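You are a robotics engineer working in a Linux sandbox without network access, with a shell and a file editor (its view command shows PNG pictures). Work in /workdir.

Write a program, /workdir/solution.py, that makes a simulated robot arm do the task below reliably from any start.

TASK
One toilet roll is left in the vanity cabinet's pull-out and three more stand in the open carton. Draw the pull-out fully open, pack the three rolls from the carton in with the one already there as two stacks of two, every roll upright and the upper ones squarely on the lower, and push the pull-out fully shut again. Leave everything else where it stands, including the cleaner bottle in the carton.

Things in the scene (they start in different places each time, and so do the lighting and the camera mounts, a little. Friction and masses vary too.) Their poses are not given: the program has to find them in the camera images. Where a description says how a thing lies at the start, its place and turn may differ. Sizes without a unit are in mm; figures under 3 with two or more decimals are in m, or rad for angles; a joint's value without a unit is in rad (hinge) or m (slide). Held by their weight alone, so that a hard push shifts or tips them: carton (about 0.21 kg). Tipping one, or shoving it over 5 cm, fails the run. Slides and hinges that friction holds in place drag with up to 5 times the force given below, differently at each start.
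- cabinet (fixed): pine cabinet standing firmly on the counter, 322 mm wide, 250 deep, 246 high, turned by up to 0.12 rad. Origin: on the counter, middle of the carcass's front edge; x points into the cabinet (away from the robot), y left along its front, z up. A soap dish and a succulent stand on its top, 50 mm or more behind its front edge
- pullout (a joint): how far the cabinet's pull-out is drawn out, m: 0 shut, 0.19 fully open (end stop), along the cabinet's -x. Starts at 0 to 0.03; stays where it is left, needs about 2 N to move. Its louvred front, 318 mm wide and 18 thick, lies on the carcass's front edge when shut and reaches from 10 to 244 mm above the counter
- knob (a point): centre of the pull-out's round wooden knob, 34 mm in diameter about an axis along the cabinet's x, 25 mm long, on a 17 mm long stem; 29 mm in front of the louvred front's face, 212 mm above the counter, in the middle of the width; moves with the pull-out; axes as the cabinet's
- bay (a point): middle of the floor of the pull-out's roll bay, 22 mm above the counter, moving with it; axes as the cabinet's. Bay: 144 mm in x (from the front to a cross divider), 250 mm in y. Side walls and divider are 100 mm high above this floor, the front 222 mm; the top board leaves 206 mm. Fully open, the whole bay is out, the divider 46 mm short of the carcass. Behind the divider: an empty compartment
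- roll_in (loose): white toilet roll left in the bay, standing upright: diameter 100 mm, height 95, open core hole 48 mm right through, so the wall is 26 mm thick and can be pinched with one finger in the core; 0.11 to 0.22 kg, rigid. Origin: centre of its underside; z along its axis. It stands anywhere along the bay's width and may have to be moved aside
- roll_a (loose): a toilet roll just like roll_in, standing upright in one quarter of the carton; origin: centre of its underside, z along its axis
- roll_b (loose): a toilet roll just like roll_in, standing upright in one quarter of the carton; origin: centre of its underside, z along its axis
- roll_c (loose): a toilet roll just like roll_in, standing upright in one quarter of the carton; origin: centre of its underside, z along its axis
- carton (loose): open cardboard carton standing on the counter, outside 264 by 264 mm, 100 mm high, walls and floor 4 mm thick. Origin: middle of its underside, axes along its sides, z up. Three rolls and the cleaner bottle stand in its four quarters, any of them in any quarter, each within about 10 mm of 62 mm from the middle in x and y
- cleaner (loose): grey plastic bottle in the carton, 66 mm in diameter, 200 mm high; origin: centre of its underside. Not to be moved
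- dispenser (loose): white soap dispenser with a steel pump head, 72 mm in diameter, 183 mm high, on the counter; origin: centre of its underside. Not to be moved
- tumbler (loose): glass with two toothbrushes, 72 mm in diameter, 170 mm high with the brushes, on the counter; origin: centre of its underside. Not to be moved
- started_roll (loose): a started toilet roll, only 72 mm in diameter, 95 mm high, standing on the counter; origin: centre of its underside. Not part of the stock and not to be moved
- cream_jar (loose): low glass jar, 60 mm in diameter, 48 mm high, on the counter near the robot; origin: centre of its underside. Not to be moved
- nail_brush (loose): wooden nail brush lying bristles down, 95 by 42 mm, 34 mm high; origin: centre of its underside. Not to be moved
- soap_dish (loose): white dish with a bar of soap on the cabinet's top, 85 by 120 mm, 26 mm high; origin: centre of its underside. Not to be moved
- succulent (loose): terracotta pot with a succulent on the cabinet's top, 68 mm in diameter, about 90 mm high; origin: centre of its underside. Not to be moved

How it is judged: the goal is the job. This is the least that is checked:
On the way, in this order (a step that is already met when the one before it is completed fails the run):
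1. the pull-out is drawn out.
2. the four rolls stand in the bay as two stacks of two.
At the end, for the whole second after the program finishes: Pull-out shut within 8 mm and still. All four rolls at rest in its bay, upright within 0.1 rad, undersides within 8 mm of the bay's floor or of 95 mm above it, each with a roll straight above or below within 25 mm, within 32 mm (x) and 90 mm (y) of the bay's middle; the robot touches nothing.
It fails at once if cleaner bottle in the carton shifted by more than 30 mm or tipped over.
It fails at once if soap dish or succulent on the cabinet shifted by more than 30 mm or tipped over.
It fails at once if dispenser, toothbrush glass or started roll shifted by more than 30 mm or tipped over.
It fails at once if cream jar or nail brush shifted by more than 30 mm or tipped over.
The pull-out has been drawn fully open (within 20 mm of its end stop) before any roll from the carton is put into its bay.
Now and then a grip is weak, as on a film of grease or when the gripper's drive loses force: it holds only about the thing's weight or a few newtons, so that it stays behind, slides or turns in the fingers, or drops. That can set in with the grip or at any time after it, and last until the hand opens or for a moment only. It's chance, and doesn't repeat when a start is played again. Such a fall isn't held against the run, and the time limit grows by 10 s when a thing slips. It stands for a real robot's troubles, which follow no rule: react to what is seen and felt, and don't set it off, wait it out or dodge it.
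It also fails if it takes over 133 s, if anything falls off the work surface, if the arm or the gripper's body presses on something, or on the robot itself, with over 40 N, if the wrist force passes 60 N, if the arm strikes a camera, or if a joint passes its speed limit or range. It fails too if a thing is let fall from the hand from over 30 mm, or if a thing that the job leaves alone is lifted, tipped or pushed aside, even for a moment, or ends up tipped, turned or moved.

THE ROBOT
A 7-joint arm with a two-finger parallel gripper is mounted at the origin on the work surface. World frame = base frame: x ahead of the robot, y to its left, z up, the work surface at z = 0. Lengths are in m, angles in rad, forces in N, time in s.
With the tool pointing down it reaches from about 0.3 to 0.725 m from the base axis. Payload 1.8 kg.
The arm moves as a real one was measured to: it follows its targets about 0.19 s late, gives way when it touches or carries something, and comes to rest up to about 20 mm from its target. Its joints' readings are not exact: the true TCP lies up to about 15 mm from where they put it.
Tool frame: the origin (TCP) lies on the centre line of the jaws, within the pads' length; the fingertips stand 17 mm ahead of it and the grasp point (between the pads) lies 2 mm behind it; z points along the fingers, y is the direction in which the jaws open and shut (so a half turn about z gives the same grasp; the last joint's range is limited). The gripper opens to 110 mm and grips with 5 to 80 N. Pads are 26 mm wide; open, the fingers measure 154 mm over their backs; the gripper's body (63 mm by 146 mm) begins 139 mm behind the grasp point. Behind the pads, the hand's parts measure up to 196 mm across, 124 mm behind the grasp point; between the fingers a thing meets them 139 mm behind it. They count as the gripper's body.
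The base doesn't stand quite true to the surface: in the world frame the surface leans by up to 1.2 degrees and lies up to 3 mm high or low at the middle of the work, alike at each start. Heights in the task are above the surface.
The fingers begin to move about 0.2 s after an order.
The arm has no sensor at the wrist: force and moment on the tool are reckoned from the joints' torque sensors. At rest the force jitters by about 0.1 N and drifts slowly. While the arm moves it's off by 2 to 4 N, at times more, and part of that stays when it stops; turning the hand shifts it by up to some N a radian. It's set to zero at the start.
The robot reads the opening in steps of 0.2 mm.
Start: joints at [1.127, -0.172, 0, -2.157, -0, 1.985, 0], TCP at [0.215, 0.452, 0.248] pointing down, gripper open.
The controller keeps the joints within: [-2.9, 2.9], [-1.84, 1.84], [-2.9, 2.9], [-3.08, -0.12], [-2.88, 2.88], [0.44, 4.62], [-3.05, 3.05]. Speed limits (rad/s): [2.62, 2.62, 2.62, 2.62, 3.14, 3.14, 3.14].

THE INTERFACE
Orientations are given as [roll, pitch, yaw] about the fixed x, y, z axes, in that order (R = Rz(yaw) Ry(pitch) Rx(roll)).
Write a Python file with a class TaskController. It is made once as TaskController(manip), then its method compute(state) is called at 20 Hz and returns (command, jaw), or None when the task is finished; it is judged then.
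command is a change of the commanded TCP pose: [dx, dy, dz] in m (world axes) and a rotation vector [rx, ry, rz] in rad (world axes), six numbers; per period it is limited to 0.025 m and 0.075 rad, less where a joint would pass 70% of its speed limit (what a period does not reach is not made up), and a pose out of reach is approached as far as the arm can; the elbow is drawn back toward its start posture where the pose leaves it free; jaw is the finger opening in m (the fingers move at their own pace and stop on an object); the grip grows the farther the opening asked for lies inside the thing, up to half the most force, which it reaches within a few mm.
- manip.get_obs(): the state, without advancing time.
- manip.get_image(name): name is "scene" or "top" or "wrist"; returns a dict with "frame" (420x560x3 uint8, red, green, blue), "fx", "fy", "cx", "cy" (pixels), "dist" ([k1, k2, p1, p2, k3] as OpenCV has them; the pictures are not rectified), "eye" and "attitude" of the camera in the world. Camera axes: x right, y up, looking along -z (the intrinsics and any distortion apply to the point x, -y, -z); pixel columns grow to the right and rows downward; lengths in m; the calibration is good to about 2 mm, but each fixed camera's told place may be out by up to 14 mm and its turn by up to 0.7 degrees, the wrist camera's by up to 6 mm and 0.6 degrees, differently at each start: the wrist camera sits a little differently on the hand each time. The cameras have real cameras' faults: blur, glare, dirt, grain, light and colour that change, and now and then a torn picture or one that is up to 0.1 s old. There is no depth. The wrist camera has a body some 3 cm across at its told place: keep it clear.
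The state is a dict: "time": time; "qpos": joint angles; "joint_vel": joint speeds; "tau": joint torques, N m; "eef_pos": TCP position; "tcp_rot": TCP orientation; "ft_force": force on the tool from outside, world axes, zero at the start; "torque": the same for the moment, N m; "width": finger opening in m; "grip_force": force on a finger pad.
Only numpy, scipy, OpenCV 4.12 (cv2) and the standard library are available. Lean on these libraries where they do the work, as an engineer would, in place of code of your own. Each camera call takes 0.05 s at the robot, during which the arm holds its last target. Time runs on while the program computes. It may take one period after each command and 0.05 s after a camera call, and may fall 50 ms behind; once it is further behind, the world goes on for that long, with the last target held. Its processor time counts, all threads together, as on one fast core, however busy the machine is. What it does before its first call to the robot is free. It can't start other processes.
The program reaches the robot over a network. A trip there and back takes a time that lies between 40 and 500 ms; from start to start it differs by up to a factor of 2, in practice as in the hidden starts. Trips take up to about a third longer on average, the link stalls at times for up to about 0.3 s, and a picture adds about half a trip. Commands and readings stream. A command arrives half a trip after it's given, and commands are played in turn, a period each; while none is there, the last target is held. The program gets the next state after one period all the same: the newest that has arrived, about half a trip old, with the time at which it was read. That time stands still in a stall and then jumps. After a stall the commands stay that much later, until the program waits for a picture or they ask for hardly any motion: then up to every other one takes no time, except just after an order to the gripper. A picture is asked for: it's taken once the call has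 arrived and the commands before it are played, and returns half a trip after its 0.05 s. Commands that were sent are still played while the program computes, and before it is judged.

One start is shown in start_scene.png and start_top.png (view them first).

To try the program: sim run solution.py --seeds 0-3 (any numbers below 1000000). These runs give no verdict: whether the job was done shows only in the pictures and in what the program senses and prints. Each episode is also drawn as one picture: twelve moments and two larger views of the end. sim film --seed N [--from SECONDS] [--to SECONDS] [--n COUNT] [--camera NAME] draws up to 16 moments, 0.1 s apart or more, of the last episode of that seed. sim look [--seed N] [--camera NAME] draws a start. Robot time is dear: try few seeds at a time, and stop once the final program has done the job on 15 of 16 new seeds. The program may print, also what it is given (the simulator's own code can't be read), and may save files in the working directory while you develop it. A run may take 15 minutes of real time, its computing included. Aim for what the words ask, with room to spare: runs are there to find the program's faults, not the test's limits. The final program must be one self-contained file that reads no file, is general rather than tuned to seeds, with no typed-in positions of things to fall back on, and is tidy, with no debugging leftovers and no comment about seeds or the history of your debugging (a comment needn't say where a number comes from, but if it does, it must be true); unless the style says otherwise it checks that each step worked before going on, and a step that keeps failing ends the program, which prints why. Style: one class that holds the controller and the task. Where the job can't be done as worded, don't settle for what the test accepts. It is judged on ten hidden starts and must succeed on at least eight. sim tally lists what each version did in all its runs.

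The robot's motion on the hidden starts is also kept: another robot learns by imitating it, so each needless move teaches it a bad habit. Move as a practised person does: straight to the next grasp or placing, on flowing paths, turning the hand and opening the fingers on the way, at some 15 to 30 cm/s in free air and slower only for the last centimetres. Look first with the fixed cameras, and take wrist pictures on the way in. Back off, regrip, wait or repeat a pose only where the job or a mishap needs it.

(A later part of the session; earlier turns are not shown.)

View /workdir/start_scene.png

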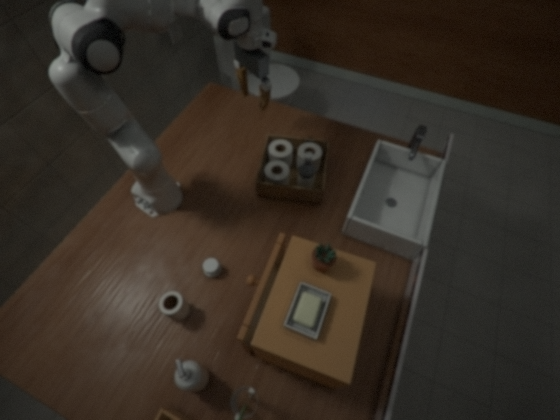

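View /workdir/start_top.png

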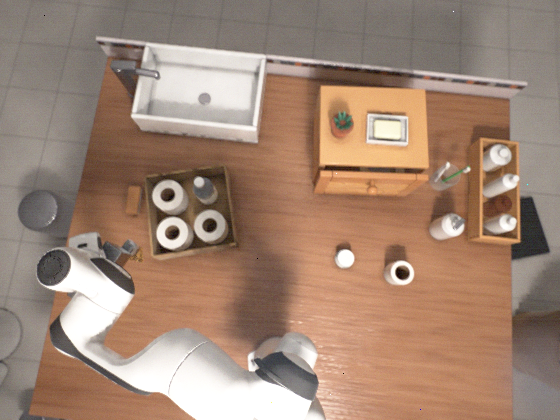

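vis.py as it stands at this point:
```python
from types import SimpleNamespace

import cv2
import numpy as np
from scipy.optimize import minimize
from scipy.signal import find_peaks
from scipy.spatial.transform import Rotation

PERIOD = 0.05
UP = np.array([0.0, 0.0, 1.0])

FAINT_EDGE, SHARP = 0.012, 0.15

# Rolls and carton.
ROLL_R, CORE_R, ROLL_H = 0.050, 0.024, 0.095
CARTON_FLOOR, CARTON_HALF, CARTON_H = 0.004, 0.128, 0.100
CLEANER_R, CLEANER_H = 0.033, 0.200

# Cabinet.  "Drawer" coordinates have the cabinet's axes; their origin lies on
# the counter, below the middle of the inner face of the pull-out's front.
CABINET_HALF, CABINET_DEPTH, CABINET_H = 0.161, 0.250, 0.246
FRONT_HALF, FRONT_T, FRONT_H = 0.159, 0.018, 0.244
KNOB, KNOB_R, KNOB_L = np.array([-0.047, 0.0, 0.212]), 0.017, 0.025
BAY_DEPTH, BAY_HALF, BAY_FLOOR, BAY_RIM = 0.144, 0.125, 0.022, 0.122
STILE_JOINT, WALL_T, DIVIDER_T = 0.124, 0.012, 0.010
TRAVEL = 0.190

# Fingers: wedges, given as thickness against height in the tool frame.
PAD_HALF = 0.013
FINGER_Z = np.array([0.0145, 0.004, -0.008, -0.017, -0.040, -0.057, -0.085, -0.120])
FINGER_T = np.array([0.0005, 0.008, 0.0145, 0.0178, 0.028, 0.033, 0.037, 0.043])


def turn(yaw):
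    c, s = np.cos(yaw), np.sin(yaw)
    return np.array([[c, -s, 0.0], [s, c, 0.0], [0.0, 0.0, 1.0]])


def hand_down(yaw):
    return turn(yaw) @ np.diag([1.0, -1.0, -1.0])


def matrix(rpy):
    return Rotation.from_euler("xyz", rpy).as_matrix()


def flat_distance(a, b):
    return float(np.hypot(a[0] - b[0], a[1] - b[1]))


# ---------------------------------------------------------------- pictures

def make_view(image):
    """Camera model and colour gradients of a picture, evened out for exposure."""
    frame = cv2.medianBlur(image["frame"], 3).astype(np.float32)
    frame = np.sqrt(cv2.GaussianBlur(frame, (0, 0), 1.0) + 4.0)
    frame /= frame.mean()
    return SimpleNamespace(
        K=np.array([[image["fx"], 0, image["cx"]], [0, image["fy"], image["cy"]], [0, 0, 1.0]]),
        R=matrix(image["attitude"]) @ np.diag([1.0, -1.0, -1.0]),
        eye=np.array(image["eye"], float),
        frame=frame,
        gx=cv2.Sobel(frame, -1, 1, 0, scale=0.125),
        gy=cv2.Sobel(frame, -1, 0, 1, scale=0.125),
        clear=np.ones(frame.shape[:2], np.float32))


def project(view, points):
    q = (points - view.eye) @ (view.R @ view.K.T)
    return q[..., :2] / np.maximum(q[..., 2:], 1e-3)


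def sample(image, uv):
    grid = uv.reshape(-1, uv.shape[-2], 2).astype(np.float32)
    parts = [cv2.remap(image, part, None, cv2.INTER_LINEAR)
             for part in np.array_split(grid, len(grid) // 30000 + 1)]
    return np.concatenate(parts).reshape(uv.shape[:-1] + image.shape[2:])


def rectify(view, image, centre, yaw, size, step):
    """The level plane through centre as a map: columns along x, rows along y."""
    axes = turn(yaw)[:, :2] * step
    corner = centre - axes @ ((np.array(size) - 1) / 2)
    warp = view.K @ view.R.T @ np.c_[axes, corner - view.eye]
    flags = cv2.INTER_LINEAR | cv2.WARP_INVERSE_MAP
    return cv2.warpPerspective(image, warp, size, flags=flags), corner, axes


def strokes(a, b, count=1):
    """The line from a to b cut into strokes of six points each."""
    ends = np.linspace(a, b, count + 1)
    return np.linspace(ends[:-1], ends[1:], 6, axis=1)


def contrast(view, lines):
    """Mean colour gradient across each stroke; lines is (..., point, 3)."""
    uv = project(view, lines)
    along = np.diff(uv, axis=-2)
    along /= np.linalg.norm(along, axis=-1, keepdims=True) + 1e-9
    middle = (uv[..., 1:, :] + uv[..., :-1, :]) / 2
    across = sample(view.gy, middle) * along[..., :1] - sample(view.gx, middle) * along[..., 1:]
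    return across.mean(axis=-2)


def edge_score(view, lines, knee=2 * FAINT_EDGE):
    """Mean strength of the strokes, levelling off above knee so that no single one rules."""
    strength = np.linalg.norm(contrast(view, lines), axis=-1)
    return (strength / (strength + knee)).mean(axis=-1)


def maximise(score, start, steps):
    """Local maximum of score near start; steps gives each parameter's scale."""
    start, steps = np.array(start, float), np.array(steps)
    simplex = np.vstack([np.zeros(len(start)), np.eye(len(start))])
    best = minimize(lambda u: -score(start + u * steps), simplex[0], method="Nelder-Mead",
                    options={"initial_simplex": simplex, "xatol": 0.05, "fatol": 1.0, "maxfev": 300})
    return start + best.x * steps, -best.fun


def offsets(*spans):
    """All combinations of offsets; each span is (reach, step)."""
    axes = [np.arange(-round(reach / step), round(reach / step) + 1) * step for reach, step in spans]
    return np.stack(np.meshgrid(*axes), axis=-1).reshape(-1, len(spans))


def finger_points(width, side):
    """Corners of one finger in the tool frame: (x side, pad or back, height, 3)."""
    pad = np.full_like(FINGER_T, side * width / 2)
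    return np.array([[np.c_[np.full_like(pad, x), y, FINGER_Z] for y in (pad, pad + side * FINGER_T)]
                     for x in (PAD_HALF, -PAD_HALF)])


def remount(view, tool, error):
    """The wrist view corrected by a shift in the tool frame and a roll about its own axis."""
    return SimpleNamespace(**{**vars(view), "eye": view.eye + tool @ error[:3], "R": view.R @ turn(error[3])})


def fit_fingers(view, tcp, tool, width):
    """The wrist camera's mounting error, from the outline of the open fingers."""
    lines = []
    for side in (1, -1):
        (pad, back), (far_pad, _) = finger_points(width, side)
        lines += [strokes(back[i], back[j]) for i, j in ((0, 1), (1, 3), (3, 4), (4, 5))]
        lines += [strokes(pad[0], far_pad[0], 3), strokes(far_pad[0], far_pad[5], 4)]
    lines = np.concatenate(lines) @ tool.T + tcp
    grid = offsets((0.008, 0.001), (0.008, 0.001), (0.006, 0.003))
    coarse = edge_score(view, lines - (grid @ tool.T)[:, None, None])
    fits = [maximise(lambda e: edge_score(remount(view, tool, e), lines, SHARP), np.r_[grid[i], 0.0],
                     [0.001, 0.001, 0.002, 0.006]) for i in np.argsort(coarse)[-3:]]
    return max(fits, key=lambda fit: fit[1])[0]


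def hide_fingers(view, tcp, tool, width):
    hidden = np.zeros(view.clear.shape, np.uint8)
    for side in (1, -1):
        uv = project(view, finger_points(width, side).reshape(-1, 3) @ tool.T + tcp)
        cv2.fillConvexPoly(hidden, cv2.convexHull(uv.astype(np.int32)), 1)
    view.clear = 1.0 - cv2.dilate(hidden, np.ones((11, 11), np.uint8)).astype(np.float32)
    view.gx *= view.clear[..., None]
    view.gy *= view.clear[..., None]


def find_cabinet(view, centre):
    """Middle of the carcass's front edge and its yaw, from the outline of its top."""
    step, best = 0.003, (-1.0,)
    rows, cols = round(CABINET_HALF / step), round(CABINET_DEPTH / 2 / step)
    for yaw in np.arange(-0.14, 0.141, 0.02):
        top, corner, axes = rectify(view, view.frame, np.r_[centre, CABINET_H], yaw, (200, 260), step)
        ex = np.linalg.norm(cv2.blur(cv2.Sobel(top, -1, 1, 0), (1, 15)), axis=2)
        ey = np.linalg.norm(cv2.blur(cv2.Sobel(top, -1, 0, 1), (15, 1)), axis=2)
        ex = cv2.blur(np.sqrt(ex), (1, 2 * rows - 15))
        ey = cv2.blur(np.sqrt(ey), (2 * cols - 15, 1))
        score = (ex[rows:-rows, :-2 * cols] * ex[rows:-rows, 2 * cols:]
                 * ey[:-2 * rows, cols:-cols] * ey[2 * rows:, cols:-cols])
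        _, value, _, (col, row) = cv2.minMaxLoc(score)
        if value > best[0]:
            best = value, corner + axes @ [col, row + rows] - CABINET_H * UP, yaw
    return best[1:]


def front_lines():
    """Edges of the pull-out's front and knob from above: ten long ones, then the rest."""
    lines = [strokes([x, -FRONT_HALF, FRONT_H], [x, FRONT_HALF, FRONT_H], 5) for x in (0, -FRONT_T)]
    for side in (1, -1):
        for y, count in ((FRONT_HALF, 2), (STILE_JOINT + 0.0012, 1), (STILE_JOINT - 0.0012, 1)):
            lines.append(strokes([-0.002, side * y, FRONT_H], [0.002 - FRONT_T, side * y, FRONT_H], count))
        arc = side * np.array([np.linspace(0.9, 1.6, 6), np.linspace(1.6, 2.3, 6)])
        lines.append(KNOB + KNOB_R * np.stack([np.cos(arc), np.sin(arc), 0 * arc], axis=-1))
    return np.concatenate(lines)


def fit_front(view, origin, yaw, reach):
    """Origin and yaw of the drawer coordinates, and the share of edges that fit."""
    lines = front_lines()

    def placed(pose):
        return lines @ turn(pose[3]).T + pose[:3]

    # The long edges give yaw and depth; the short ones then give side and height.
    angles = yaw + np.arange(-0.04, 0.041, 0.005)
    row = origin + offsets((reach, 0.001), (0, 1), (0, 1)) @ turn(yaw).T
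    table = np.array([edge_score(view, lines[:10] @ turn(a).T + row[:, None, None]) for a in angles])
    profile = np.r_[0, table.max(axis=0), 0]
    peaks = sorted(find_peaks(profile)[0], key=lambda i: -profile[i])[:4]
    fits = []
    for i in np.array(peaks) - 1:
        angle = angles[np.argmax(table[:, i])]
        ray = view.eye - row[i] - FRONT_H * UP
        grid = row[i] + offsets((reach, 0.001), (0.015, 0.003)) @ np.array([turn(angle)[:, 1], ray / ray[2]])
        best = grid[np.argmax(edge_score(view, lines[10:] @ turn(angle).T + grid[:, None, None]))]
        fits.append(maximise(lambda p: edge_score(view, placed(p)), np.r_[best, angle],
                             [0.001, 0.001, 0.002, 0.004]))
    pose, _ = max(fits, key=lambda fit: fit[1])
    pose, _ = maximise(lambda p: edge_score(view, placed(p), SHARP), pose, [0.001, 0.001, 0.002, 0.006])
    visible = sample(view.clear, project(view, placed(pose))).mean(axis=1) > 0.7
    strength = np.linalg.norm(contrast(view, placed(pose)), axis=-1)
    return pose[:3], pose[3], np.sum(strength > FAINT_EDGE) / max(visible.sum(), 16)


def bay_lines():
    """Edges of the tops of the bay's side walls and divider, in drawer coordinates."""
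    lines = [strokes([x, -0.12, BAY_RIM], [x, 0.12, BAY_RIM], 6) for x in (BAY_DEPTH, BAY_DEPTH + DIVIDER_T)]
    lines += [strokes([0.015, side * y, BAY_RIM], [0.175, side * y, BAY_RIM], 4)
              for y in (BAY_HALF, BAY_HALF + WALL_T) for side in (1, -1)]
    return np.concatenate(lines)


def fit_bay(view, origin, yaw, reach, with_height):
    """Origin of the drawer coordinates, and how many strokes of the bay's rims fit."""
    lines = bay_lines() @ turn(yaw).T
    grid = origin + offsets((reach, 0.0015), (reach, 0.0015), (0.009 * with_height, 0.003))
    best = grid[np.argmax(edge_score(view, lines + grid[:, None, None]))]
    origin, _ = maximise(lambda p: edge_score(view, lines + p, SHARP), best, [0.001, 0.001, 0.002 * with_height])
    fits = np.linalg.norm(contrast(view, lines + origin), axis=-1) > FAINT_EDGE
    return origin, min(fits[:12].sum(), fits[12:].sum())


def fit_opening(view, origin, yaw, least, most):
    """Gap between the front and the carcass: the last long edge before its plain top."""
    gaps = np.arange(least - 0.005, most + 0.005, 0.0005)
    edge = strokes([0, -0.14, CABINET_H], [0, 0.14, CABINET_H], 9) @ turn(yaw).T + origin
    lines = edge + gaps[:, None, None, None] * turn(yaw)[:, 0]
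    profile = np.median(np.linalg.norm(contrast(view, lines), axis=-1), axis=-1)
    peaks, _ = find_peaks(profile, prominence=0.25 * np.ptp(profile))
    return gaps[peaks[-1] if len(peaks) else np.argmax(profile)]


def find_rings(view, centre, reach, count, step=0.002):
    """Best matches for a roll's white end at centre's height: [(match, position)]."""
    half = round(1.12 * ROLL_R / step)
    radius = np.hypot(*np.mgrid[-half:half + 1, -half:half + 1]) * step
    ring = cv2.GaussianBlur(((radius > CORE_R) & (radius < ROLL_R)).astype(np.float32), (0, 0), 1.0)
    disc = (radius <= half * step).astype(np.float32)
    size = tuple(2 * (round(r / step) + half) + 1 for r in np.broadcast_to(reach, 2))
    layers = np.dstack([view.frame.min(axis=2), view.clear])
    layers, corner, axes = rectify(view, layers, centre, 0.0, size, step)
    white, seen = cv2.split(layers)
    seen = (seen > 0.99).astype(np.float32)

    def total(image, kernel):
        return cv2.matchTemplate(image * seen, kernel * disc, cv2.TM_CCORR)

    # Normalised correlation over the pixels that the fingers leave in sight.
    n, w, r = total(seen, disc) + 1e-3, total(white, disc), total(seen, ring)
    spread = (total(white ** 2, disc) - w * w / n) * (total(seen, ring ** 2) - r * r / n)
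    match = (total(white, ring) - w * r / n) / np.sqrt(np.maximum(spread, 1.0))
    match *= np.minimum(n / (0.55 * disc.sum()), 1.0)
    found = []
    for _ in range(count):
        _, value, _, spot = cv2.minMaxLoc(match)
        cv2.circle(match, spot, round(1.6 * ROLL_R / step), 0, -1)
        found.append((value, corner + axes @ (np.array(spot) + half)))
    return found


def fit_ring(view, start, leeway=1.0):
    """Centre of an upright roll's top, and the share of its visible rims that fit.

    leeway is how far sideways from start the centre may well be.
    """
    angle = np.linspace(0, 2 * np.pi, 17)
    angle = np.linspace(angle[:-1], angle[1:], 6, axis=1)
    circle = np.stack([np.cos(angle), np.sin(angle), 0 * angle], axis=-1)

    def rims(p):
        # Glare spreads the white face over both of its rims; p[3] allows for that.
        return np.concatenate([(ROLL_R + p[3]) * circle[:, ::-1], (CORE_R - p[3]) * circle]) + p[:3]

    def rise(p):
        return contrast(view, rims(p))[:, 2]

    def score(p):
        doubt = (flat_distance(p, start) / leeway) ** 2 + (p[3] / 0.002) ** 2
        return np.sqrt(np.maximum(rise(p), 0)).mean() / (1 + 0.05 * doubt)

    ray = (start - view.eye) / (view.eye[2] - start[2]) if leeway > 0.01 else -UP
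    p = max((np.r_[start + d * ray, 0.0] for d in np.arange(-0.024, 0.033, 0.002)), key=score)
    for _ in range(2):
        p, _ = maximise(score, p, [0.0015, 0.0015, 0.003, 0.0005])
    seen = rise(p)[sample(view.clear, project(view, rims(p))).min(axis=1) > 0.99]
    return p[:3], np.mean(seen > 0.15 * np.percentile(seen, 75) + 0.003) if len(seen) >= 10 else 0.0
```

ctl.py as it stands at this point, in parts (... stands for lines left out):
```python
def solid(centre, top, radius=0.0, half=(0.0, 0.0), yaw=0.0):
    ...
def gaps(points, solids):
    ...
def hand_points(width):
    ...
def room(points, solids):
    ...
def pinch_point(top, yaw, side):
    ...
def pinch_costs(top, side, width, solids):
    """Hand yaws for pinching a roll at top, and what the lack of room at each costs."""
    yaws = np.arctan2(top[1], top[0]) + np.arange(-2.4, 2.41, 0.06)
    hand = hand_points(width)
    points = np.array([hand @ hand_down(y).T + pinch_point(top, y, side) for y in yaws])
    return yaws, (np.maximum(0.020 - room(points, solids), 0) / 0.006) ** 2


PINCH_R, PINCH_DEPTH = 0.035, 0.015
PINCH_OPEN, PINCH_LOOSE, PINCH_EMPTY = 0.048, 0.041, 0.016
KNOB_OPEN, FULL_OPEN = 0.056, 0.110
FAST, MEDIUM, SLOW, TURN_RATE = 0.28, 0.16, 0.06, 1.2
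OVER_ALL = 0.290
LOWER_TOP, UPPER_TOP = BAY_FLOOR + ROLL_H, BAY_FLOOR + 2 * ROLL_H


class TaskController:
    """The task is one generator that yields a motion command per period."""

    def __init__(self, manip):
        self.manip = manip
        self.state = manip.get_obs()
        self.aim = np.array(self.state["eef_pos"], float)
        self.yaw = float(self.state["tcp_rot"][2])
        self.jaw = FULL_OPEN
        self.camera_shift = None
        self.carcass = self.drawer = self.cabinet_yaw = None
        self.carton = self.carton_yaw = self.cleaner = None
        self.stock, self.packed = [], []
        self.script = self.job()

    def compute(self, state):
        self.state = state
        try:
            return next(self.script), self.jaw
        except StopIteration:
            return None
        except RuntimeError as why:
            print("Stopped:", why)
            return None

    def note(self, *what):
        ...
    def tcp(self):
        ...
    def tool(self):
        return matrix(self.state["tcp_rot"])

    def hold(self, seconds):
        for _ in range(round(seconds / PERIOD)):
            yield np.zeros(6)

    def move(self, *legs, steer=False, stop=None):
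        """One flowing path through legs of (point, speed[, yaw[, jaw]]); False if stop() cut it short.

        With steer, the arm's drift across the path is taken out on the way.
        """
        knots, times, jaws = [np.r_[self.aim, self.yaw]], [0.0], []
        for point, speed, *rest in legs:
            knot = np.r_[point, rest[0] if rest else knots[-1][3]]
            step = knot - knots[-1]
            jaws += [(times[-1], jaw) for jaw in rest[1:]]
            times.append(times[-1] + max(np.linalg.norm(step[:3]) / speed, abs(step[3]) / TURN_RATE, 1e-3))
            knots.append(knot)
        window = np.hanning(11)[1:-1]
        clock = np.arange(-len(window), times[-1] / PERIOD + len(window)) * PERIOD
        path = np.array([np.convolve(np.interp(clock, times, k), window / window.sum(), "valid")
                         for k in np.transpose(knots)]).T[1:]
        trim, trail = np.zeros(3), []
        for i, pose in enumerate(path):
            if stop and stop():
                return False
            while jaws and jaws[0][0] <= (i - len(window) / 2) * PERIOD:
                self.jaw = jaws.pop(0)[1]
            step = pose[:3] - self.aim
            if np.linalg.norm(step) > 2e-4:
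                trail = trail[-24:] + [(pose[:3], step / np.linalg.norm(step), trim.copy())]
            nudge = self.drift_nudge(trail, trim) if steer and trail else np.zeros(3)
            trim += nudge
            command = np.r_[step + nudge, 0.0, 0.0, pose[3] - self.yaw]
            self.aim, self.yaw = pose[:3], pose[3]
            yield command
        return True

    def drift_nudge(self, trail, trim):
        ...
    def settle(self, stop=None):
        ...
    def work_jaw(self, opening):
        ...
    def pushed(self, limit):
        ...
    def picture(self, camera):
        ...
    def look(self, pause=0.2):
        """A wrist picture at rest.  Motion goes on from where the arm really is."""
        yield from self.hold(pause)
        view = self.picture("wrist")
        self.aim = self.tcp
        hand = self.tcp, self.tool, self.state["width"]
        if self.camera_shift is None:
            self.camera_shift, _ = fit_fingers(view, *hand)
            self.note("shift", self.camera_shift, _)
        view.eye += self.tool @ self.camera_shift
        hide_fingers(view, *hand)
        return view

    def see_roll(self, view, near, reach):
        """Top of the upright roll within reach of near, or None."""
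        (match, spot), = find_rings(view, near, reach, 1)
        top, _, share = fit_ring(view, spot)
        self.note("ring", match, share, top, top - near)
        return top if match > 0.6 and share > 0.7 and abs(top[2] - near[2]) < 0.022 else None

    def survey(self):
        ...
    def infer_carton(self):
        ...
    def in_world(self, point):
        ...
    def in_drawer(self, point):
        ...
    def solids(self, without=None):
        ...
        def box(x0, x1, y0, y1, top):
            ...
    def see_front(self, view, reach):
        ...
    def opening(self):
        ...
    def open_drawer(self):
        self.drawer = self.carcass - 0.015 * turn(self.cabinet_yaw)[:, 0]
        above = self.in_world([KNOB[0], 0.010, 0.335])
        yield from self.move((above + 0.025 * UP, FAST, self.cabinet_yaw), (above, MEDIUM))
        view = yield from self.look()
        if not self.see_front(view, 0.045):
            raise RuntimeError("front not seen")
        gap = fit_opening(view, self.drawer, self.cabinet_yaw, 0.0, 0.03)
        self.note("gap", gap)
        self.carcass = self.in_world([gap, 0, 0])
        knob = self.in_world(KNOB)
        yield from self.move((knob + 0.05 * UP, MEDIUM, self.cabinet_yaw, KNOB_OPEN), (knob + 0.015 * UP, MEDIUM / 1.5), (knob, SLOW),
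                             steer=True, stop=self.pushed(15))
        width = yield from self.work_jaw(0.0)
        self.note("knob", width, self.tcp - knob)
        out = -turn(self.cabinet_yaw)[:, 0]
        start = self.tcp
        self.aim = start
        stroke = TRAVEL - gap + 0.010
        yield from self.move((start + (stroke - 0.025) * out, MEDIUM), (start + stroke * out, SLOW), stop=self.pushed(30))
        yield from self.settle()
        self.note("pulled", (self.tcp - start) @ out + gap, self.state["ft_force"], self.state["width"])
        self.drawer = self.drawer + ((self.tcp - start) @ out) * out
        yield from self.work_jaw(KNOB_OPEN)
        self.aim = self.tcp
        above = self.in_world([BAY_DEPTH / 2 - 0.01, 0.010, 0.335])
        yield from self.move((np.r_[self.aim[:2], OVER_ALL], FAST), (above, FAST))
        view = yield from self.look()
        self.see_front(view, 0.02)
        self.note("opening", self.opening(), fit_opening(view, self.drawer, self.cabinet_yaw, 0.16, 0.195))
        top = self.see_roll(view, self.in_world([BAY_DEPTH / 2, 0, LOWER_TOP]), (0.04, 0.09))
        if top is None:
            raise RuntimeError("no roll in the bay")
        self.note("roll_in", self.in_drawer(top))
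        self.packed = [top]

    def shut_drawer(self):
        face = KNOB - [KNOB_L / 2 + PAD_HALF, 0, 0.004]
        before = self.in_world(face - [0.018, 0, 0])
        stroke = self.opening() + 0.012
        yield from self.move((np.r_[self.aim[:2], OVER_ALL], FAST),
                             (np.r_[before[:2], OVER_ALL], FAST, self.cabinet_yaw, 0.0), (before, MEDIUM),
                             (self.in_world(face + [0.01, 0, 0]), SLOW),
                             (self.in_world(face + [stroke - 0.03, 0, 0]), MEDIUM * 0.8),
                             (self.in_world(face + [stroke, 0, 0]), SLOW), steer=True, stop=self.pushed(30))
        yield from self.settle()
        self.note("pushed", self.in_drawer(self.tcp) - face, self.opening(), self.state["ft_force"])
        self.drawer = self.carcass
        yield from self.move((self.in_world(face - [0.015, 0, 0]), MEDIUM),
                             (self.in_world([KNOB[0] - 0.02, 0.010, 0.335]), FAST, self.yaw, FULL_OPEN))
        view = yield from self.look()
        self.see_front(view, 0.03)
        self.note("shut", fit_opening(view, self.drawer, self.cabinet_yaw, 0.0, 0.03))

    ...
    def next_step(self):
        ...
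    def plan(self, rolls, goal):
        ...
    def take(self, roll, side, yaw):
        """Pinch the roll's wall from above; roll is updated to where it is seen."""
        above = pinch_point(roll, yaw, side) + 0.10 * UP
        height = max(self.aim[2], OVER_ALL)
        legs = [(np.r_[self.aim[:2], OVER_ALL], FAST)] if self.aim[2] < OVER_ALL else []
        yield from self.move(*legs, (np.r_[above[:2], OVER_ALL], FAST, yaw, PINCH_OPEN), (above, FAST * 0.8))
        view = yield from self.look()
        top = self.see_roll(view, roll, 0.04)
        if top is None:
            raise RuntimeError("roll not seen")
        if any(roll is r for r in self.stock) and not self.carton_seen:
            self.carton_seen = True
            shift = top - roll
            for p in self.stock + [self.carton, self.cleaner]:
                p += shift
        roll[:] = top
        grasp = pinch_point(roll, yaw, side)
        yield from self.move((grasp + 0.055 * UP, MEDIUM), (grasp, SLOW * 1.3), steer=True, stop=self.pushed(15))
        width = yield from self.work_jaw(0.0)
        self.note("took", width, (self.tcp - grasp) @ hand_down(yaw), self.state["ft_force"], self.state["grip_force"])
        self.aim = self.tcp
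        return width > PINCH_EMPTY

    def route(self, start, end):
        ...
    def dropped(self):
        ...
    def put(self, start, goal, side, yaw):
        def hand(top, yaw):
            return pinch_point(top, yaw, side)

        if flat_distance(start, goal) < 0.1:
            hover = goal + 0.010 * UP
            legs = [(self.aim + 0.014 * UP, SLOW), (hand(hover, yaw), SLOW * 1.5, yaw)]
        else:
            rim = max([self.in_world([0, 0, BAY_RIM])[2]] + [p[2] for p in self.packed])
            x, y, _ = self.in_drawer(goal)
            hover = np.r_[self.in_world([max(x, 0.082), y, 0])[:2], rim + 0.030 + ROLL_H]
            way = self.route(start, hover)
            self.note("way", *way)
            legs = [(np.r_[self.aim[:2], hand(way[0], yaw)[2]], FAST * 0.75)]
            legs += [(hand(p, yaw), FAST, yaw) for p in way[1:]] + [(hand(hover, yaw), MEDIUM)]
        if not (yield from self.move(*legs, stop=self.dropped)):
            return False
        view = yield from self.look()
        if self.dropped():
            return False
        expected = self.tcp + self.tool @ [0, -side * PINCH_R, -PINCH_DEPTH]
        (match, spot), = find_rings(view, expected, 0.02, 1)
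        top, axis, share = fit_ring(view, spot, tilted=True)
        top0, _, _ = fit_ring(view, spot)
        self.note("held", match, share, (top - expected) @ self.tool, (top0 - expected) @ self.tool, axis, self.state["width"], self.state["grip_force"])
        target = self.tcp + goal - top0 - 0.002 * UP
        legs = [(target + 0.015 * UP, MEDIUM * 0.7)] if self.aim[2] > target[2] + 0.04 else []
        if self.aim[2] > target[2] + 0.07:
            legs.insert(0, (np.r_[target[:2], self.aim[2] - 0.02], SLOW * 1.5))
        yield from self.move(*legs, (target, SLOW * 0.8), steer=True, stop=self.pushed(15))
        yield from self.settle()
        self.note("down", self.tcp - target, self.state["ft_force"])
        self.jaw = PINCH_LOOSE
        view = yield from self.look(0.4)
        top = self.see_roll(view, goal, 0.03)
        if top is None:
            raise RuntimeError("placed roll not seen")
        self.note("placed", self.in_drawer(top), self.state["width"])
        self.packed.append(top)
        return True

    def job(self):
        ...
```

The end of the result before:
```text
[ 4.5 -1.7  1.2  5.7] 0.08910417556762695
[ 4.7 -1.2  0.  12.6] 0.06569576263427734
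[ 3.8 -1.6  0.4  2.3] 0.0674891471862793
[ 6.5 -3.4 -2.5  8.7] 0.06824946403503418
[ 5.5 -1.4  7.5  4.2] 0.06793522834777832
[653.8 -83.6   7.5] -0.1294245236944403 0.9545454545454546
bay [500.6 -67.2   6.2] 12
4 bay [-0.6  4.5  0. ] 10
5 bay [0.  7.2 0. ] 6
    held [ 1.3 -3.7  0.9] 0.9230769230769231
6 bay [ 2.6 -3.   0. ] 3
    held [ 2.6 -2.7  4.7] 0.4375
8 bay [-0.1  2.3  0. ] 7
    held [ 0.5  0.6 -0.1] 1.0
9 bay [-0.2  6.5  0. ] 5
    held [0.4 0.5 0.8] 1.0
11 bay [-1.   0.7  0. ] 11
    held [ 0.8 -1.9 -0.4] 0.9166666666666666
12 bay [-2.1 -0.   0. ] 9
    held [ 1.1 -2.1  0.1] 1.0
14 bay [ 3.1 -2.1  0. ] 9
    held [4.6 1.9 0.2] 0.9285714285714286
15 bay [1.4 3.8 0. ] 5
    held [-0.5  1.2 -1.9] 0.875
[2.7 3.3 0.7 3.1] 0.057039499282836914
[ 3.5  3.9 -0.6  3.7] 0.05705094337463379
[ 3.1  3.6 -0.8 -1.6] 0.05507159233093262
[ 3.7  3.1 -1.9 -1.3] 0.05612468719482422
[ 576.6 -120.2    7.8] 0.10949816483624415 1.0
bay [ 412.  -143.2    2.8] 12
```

```bash
cd /workdir; python3 - <<'E'
s=open('vis.py').read()
s=s.replace('''    fits = [maximise(lambda e: edge_score(remount(view, tool, e), lines, SHARP), np.r_[grid[i], 0.0],
                     [0.001, 0.001, 0.002, 0.006]) for i in np.argsort(coarse)[-3:]]
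''','''
    def score(error):
        doubt = (error[2] / 0.003) ** 2 + (error[3] / 0.006) ** 2
        return edge_score(remount(view, tool, error), lines, SHARP) / (1 + 0.01 * doubt)

    fits = [maximise(score, np.r_[grid[i], 0.0], [0.001, 0.001, 0.002, 0.006]) for i in np.argsort(coarse)[-3:]]
''')
open('vis.py','w').write(s)
s=open('ctl.py').read()
s=s.replace("0.035, 0.015","0.0365, 0.016")
s=s.replace("        self.jaw = FULL_OPEN\n","        self.jaw = FULL_OPEN\n        self.ordered = self.aim - [-0.0013, -0.0027, -0.004]\n")
s=s.replace("steer=False, stop=None):","steer=False, lead=None, stop=None):")
s=s.replace('''        trim, trail = np.zeros(3), []
''','''        trim, trail = np.zeros(3), []
        ease = np.zeros(3)
        if lead is not None:
            outward = turn(np.arctan2(self.aim[1], self.aim[0]))[:, 0]
            have = self.ordered - self.aim
            ease = np.clip((lead[0] - have @ outward) * outward + (lead[1] - have[2]) * UP, -0.012, 0.012)
        eased = np.diff(np.minimum(np.abs(path[:, 2] - self.aim[2]) / 0.015, 1.0), prepend=0.0).clip(0)
''')
s=s.replace('''            command = np.r_[step + nudge, 0.0''','''            command = np.r_[step + nudge + eased[i] * ease, 0.0''')
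s=s.replace('''            return next(self.script), self.jaw
''','''            command = next(self.script)
            self.ordered += command[:3]
            return command, self.jaw
''')
s=s.replace("OVER_ALL = 0.290\n","OVER_ALL = 0.290\nLEAD_DOWN, LEAD_UP = (0.0055, 0.005), (0.0, 0.009)\n")
s=s.replace('''            self.camera_shift, _ = fit_fingers(view, *hand)
            self.note("shift", self.camera_shift, _)
        view.eye += self.tool @ self.camera_shift
''','''            self.camera_shift = fit_fingers(view, *hand)
            self.note("shift", self.camera_shift)
        view = remount(view, self.tool, self.camera_shift)
''')
s=s.replace("top, _, share = fit_ring(view, spot)\n        self.note","top, share = fit_ring(view, spot)\n        self.note")
s=s.replace("steer=True, stop=self.pushed(15))","steer=True, lead=LEAD_DOWN, stop=self.pushed(15))")
s=s.replace("stroke = TRAVEL - gap + 0.010","stroke = TRAVEL - gap + 0.030").replace("(stroke - 0.025) * out, MEDIUM), (start + stroke * out, SLOW)","(stroke - 0.035) * out, MEDIUM), (start + stroke * out, SLOW * 1.3)")
s=s.replace('''        yield from self.work_jaw(KNOB_OPEN)
        self.aim = self.tcp
''','''        self.jaw = KNOB_OPEN
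        rest = self.tcp
        yield from self.move((self.aim - max((self.aim - rest) @ out - 0.008, 0) * out, MEDIUM))
        self.aim = rest
''')
s=s.replace("yield from self.move((np.r_[self.aim[:2], OVER_ALL], FAST), (above, FAST))","yield from self.move((np.r_[self.aim[:2], OVER_ALL], FAST), (above, FAST))")
s=s.replace('''        self.see_front(view, 0.02)
''','''        self.drawer, q = fit_bay(view, self.drawer, self.cabinet_yaw, 0.02, True)
        self.note("bay", self.drawer, q)
''')
s=s.replace("stroke = self.opening() + 0.012","stroke = self.opening() + 0.030").replace("self.cabinet_yaw, 0.0), (before","self.cabinet_yaw, 0.010), (before").replace("stroke - 0.03, 0","stroke - 0.04, 0").replace("(self.in_world(face + [stroke, 0, 0]), SLOW)","(self.in_world(face + [stroke, 0, 0]), SLOW * 1.3)")
s=s.replace("self.in_world(face - [0.015, 0, 0]), MEDIUM),\n","self.in_world(face - [0.010, 0, 0]), MEDIUM),\n")
s=s.replace("yaw, PINCH_OPEN), (above, FAST * 0.8))","yaw, PINCH_OPEN), (above, FAST * 0.8),\n                             lead=LEAD_UP if legs else None)")
s=s.replace("(self.in_world(face + [stroke, 0, 0]), SLOW * 1.3), steer=True,","(self.in_world(face + [stroke, 0, 0]), SLOW * 1.3), steer=True, lead=LEAD_UP,")
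s=s.replace("self.move(*legs, stop=self.dropped)","self.move(*legs, lead=LEAD_UP, stop=self.dropped)")
a=s.index("        (match, spot), = find_rings(view, expected");b=s.index("        legs = [(target + 0.015")
s=s[:a]+'''        top, share = fit_ring(view, expected, 0.003)
        self.note("held", share, (top - expected) @ self.tool, self.state["width"], self.state["grip_force"])
        d, q = fit_bay(view, self.drawer, self.cabinet_yaw, 0.012, False)
        self.note("bay", d - self.drawer, q)
        offset = self.tcp - expected
        target = goal + offset - 0.005 * UP
'''+s[b:]
s=s.replace('''        top = self.see_roll(view, goal, 0.03)
        if top is None:
            raise RuntimeError("placed roll not seen")
''','''        top, share = fit_ring(view, rest - offset, 0.005)
        self.note("rel", share, top - (rest - offset))
''').replace('''        self.jaw = PINCH_LOOSE
''','''        self.jaw = PINCH_LOOSE
        rest = self.tcp
''')
open('ctl.py','w').write(s)
E
cat vis.py ctl.py dbg.py > dev.py; sim run dev.py --seeds 1-4
```

```text
seed 1: ran (60.74 s, 0.58 s of it while the program computed)
  peaks (forces smoothed over 0.04 s; joint_speed as a share of its limit): {'wrist_N': 13.5, 'joint_speed': 0.41}
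  printed:
    4.9 shift [ 0.0036  0.0031 -0.0017 -0.0017]
    4.9 front [ 0.5762 -0.1214  0.0045] [ 0.0135 -0.0189  0.0045] 0.1094 1.0000
    4.9 gap 0.0115
    7.3 knob 0.0287 [-0.0003  0.0041  0.0006]
    9.9 pulled 0.1940 [ 5.812   1.1937 -6.7384] 0.0287
    12.5 bay [ 0.3958 -0.1446  0.0024] 12
    12.5 opening 0.1934 0.1900
    12.5 ring 0.8754 1.0000 [ 0.456  -0.0888  0.1166] [-0.0114  0.0479 -0.0028]
    12.5 roll_in [0.0659 0.0488 0.1142]
    12.5 plan 1.9465 [0.4095 0.226  0.099 ] -1 -0.8757 -0.5780 0.0492 1.2733
    15.9 ring 0.9639 1.0000 [0.4212 0.2156 0.0983] [ 0.0117 -0.0104 -0.0007]
    18.2 took 0.0258 [-0.0008 -0.0003 -0.0003] [-6.2924  3.1462  1.8798] 42.9615
    18.2 way [0.4212 0.2156 0.2494] [0.4583 0.0927 0.2494] [ 0.4842 -0.1983  0.2494]
    21.7 held 1.0000 [ 0.0003  0.0034 -0.0018] 0.0256 21.7028
    21.7 bay [0.0006 0.0054 0.    ] 10
    24.2 down [-0.0017  0.0007  0.006 ] [-7.3927  3.7013  6.7044]
    25.3 rel 0.9231 [-0.0001  0.001   0.0051]
    25.3 placed [ 0.0704 -0.0611  0.1203] 0.0409
    25.3 plan 0.2885 [0.5772 0.3146 0.0983] 1 -0.9410 -0.3362 0.0000 0.0000
    29.5 ring 0.9496 1.0000 [0.5795 0.3141 0.1013] [ 0.0022 -0.0005  0.0031]
    31.8 took 0.0248 [ 0.0011 -0.0004 -0.0004] [-8.3761  2.8921  1.9103] 39.7386
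    31.8 way [0.5795 0.3141 0.2494] [0.4583 0.0927 0.2494] [ 0.484  -0.1964  0.2494]
    35.9 held 0.5455 [ 0.0023 -0.0003 -0.0163] 0.0246 39.6291
    35.9 bay [-0.002   0.0045  0.    ] 10
    37.8 down [-0.0013  0.0005  0.0023] [-4.3823  2.3578 -0.3535]
    38.8 rel 1.0000 [-0.0003  0.0021  0.0023]
    38.8 placed [ 0.0691 -0.0584  0.2148] 0.0409
    38.8 plan 0.0229 [0.5502 0.1916 0.0983] -1 -0.2049 -0.1324 0.0000 0.0000
    42.6 ring 0.9391 1.0000 [0.5515 0.1897 0.1001] [ 0.0013 -0.0019  0.0019]
    45.0 took 0.0249 [ 0.0002 -0.0001 -0.0005] [-3.7595 -0.3869 -0.6437] 34.5006
    45.0 way [0.5515 0.1897 0.3423] [0.4583 0.0927 0.3423] [ 0.472  -0.0871  0.3423]
    48.6 held 1.0000 [-0.0014  0.0019 -0.0033] 0.0249 34.8259
    48.6 bay [ 0.0039 -0.0002  0.    ] 12
    51.1 down [-0.0031 -0.0008  0.0059] [-4.3283  2.5113  3.611 ]
    52.2 rel 1.0000 [-0.0009  0.0013  0.0047]
    52.2 placed [0.062  0.0498 0.2148] 0.0409
    57.1 pushed [0.1936 0.0022 0.0006] 0.1934 [-15.1747   3.0854   5.915 ]
    59.1 front [ 0.5855 -0.1209  0.0016] [-0.0022 -0.0007 -0.0029] 0.1104 1.0000
    59.1 shut 0.0005
    saved 192220
seed 2: ran (57.79 s, 0.63 s of it while the program computed)
  peaks (forces smoothed over 0.04 s; joint_speed as a share of its limit): {'wrist_N': 12.51, 'joint_speed': 0.53}
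  printed:
    4.6 shift [ 0.0064 -0.0037 -0.     -0.0076]
    4.6 front [ 0.6419 -0.1566  0.0032] [-0.0037 -0.0169  0.0032] -0.0999 1.0000
    4.6 gap 0.0195
    7.0 knob 0.0287 [-0.0002  0.0033 -0.0002]
    9.5 pulled 0.1919 [ 9.3931 -3.3933 -5.7385] 0.0287
    11.9 bay [ 0.4715 -0.1432 -0.0008] 10
    11.9 opening 0.1904 0.1915
    11.9 ring 0.8874 1.0000 [ 0.5437 -0.1955  0.1197] [ 0.0006 -0.0451  0.0035]
    11.9 roll_in [ 0.0771 -0.0448  0.1205]
    11.9 plan 3.8974 [0.5115 0.373  0.099 ] 1 -0.5699 0.6855 0.0522 2.8234
    15.5 ring 0.9622 1.0000 [0.5173 0.3623 0.0954] [ 0.0058 -0.0107 -0.0036]
    17.8 took 0.0256 [ 0.0003 -0.0007 -0.0016] [-3.4662 -2.0256  1.5975] 46.0885
    17.8 way [0.5173 0.3623 0.2462] [0.5819 0.0759 0.2462] [ 0.5596 -0.0866  0.2462]
    21.4 held 1.0000 [-0.0024  0.0012 -0.0018] 0.0256 45.9512
    21.4 bay [-0.001   0.0058  0.    ] 8
    23.8 down [-0.0005  0.0004  0.0023] [-3.1112 -2.5683  5.8858]
    24.7 rel 1.0000 [-0.001   0.0031 -0.0006]
    24.7 placed [0.0701 0.0684 0.1172] 0.0409
    24.7 plan 0.0689 [0.5398 0.2468 0.0954] -1 0.4887 0.3149 0.0000 0.0000
    28.4 ring 0.8343 1.0000 [0.5404 0.2474 0.1001] [0.0006 0.0006 0.0048]
    30.5 took 0.0261 [ 0.0002  0.0006 -0.001 ] [-1.7003 -1.6483  2.8814] 40.9309
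    30.5 way [0.5404 0.2474 0.2462] [0.5819 0.0759 0.2462] [ 0.5486 -0.196   0.2462]
    34.0 held 0.9167 [-0.0014  0.0013 -0.0001] 0.0261 40.7151
    34.0 bay [-0.0012  0.0056  0.    ] 10
    35.7 down [-0.0004  0.0002  0.0057] [-0.9752 -1.7375  4.8713]
    36.6 rel 0.9333 [0.0007 0.003  0.0001]
    36.6 placed [ 0.0771 -0.0416  0.2163] 0.0409
    36.6 plan 0.4679 [0.4108 0.2393 0.0954] -1 -0.6127 -0.4488 0.0000 0.0000
    40.3 ring 0.8159 1.0000 [0.4113 0.2379 0.0963] [ 0.0004 -0.0014  0.0009]
    42.5 took 0.0260 [ 0.0002 -0.0006 -0.001 ] [-1.3529 -1.9977  2.2779] 47.0385
    42.5 way [0.4113 0.2379 0.3406] [0.5819 0.0759 0.3406] [ 0.5599 -0.0834  0.3406]
    46.3 held 0.8571 [ 0.0022  0.0014 -0.0013] 0.0260 46.9530
    46.3 bay [ 0.0019 -0.0008  0.    ] 9
    48.8 down [-0.0057  0.0016  0.0071] [-2.7697 -2.091   4.7306]
    49.6 rel 0.8571 [0.0013 0.0009 0.0011]
    49.6 placed [0.0655 0.0704 0.2154] 0.0409
    54.5 pushed [ 0.188  -0.0019 -0.0007] 0.1904 [-12.5695  -1.2885   3.8763]
    56.3 front [ 0.6611 -0.1589  0.0018] [-0.0003 -0.0004 -0.0014] -0.1012 1.0000
    56.3 shut -0.0000
    saved 210389
seed 3: ran (65.64 s, 0.67 s of it while the program computed)
  peaks (forces smoothed over 0.04 s; joint_speed as a share of its limit): {'wrist_N': 14.55, 'joint_speed': 0.38}
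  printed:
    4.3 shift [ 0.0002 -0.0011 -0.0005  0.0018]
    4.3 front [ 0.5752 -0.0827  0.0053] [ 0.0111 -0.006   0.0053] 0.0156 1.0000
    4.3 gap 0.0040
    6.6 knob 0.0287 [-0.0002  0.0034  0.0008]
    9.1 pulled 0.1931 [12.2562 -0.2126 -9.9226] 0.0287
    11.4 bay [ 0.3865 -0.0898  0.0037] 12
    11.4 opening 0.1928 0.1930
    11.4 ring 0.9480 1.0000 [ 0.4467 -0.0911  0.1192] [-0.0118 -0.0025 -0.0015]
    11.4 roll_in [ 0.0602 -0.0023  0.1155]
    11.4 plan 0.0006 [ 0.4467 -0.0911  0.1192] -1 0.0388 0.0451 0.0000 0.0000
    13.3 ring 0.9225 1.0000 [ 0.4485 -0.0866  0.1214] [0.0018 0.0046 0.0022]
    15.5 took 0.0260 [ 0.0003 -0.0014 -0.0018] [-0.5566 -3.9327 -2.0249] 36.3920
    17.6 held 1.0000 [-0.     -0.0009  0.0022] 0.0260 36.6204
    17.6 bay [0.0026 0.0088 0.    ] 8
    18.9 down [-0.0055  0.0049  0.0093] [-0.0937  1.0145  3.367 ]
    19.7 rel 0.9286 [ 0.001   0.0015 -0.0013]
    19.7 placed [ 0.0676 -0.0545  0.1186] 0.0409
    19.7 plan 1.9708 [0.57  0.424 0.099] 1 -0.4404 0.7179 0.0001 1.0832
    23.9 ring 0.9284 1.0000 [0.5786 0.4317 0.1008] [0.0086 0.0077 0.0018]
    26.0 took 0.0258 [-0.     -0.001  -0.0004] [-1.7844 -4.0542  1.2228] 42.4258
    26.0 way [0.5786 0.4317 0.325 ] [ 0.4676 -0.0283  0.325 ]
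    30.3 held 0.9167 [-0.0001 -0.0013 -0.003 ] 0.0258 42.2890
    30.3 bay [0.0077 0.0035 0.    ] 9
    32.6 down [-0.0005 -0.0002  0.0021] [-3.2472 -2.2508 -0.2915]
    33.5 rel 1.0000 [-0.0025  0.0021  0.0008]
    33.5 placed [0.069  0.0622 0.1165] 0.0409
    33.5 plan 0.0555 [0.6116 0.3117 0.1008] -1 0.5913 0.4149 0.0000 0.0000
    37.3 ring 0.8934 1.0000 [0.6121 0.3064 0.1046] [ 0.0005 -0.0053  0.0037]
    39.4 took 0.0261 [-0.0004  0.0001  0.0003] [ 0.3881 -0.1263  1.2744] 35.9675
    39.4 way [0.6121 0.3064 0.2507] [0.4709 0.1406 0.2507] [ 0.4694 -0.143   0.2507]
    43.0 held 0.7692 [-0.0002 -0.0001 -0.0015] 0.0261 36.2649
    43.0 bay [0.0027 0.0038 0.    ] 12
    44.6 down [-0.0019 -0.0006  0.0037] [-1.5477 -0.7554 -0.5531]
    45.5 rel 0.8571 [-0.0003  0.0039  0.0019]
    45.5 placed [ 0.0654 -0.0512  0.2142] 0.0409
    45.5 plan 0.3939 [0.4931 0.2832 0.1008] -1 -0.4387 -0.2984 0.0000 0.0000
    48.9 ring 0.8995 1.0000 [0.4922 0.2791 0.1018] [-0.0009 -0.0041  0.001 ]
    51.0 took 0.0258 [ 0.0007  0.0002 -0.0003] [-1.0765 -1.7583 -0.4118] 40.2639
    51.0 way [0.4922 0.2791 0.3429] [ 0.4675 -0.0264  0.3429]
    54.4 held 0.9231 [ 0.0004  0.0011 -0.0021] 0.0258 40.2765
    54.4 bay [ 0.0074 -0.      0.    ] 11
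    56.7 down [-0.0045 -0.0011  0.0048] [ 0.343  -2.9525 -1.6263]
    57.5 rel 1.0000 [-0.0002  0.0021  0.0031]
    57.5 placed [0.0643 0.0632 0.2144] 0.0409
    62.3 pushed [ 0.192  -0.0018 -0.0012] 0.1928 [-10.3066  -1.7783   1.8162]
    64.1 front [ 0.5786 -0.0829  0.005 ] [-0.0006 -0.0003 -0.0003] 0.0171 1.0000
    64.1 shut 0.0005
    saved 223560
seed 4: ran (62.4 s, 0.59 s of it while the program computed)
  peaks (forces smoothed over 0.04 s; joint_speed as a share of its limit): {'wrist_N': 13.43, 'joint_speed': 0.33}
  printed:
    5.2 shift [ 0.0001 -0.0017 -0.0032  0.0077]
    5.2 front [ 0.6252 -0.1305  0.0018] [ 0.0133 -0.0153  0.0018] -0.1102 0.9545
    5.2 gap 0.0180
    7.8 knob 0.0287 [0.0005 0.0036 0.0003]
    10.5 pulled 0.1904 [12.1062  2.6513 -5.8322] 0.0287
    13.2 bay [ 0.4544 -0.1158  0.0002] 12
    13.2 opening 0.1894 0.1850
    13.2 ring 0.8962 1.0000 [ 0.5325 -0.0791  0.1111] [ 0.0066  0.0446 -0.0061]
    13.2 roll_in [0.0736 0.0451 0.1109]
    13.2 plan 2.9157 [0.393  0.2185 0.099 ] -1 -0.5126 -0.8881 0.0000 2.6432
    16.6 ring 0.9594 1.0000 [0.4118 0.2108 0.0952] [ 0.0188 -0.0077 -0.0038]
    19.0 took 0.0260 [-0.0008 -0.0006 -0.0007] [ 1.2901  3.4299 -0.0997] 44.7962
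    19.0 way [0.4118 0.2108 0.2472] [0.5671 0.1022 0.2472] [ 0.5288 -0.1894  0.2472]
    22.8 held 1.0000 [ 0.0023  0.0041 -0.0005] 0.0260 44.7510
    22.8 bay [-0.0007 -0.0071  0.    ] 9
    25.4 down [-0.0008 -0.001   0.0113] [-0.371   5.318   8.8447]
    26.5 rel 0.9375 [0.0002 0.0005 0.0006]
    26.5 placed [ 0.0715 -0.0655  0.1178] 0.0409
    26.5 plan 0.0780 [0.4898 0.3533 0.0952] 1 -0.6352 -0.4692 0.0064 0.0000
    30.8 ring 0.8742 0.9565 [0.4925 0.3562 0.0975] [0.0026 0.0029 0.0023]
    33.1 took 0.0260 [-0.0001 -0.0004 -0.0011] [1.0146 5.4274 2.1301] 41.4750
    33.1 way [0.4925 0.3562 0.2472] [0.5671 0.1022 0.2472] [ 0.5287 -0.1899  0.2472]
    37.1 held 0.7273 [-0.0013  0.0014 -0.001 ] 0.0260 41.3070
    37.1 bay [-0.0018  0.0076  0.    ] 7
    39.0 down [-0.0006 -0.0002  0.005 ] [0.2724 7.191  2.6004]
    40.2 rel 1.0000 [0.0012 0.0014 0.002 ]
    40.2 placed [ 0.0719 -0.0642  0.2148] 0.0409
    40.2 plan 0.0607 [0.5258 0.2333 0.0952] -1 -0.1225 -0.1474 0.0000 0.0000
    44.1 ring 0.8993 1.0000 [0.528  0.2322 0.0956] [ 0.0022 -0.0011  0.0005]
    46.5 took 0.0260 [ 0.0001 -0.0002 -0.0004] [-0.9518  4.3361  0.0663] 37.4043
    46.5 way [0.528  0.2322 0.34  ] [0.5671 0.1022 0.34  ] [ 0.5409 -0.08    0.34  ]
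    50.1 held 0.9231 [-0.0009  0.0021 -0.0025] 0.0258 37.3898
    50.1 bay [ 0.0035 -0.0002  0.    ] 11
    52.8 down [-0.0047  0.0006  0.0092] [-0.5383  3.4834  4.5406]
    53.8 rel 0.9231 [-0.0002  0.0018  0.0034]
    53.8 placed [0.0685 0.047  0.2135] 0.0409
    58.8 pushed [ 0.1891 -0.0012 -0.0011] 0.1894 [-7.9847  7.7174  4.4124]
    60.8 front [ 0.6432 -0.1326  0.0011] [ 0.0001 -0.0001 -0.0007] -0.1057 0.9091
    60.8 shut -0.0000
    saved 196425
seed 1 drawn, picture: /workdir/pics/film_20_1.png
seed 2 drawn, picture: /workdir/pics/film_20_2.png
seed 3 drawn, picture: /workdir/pics/film_20_3.png
seed 4 drawn, picture: /workdir/pics/film_20_4.png
4 run
```

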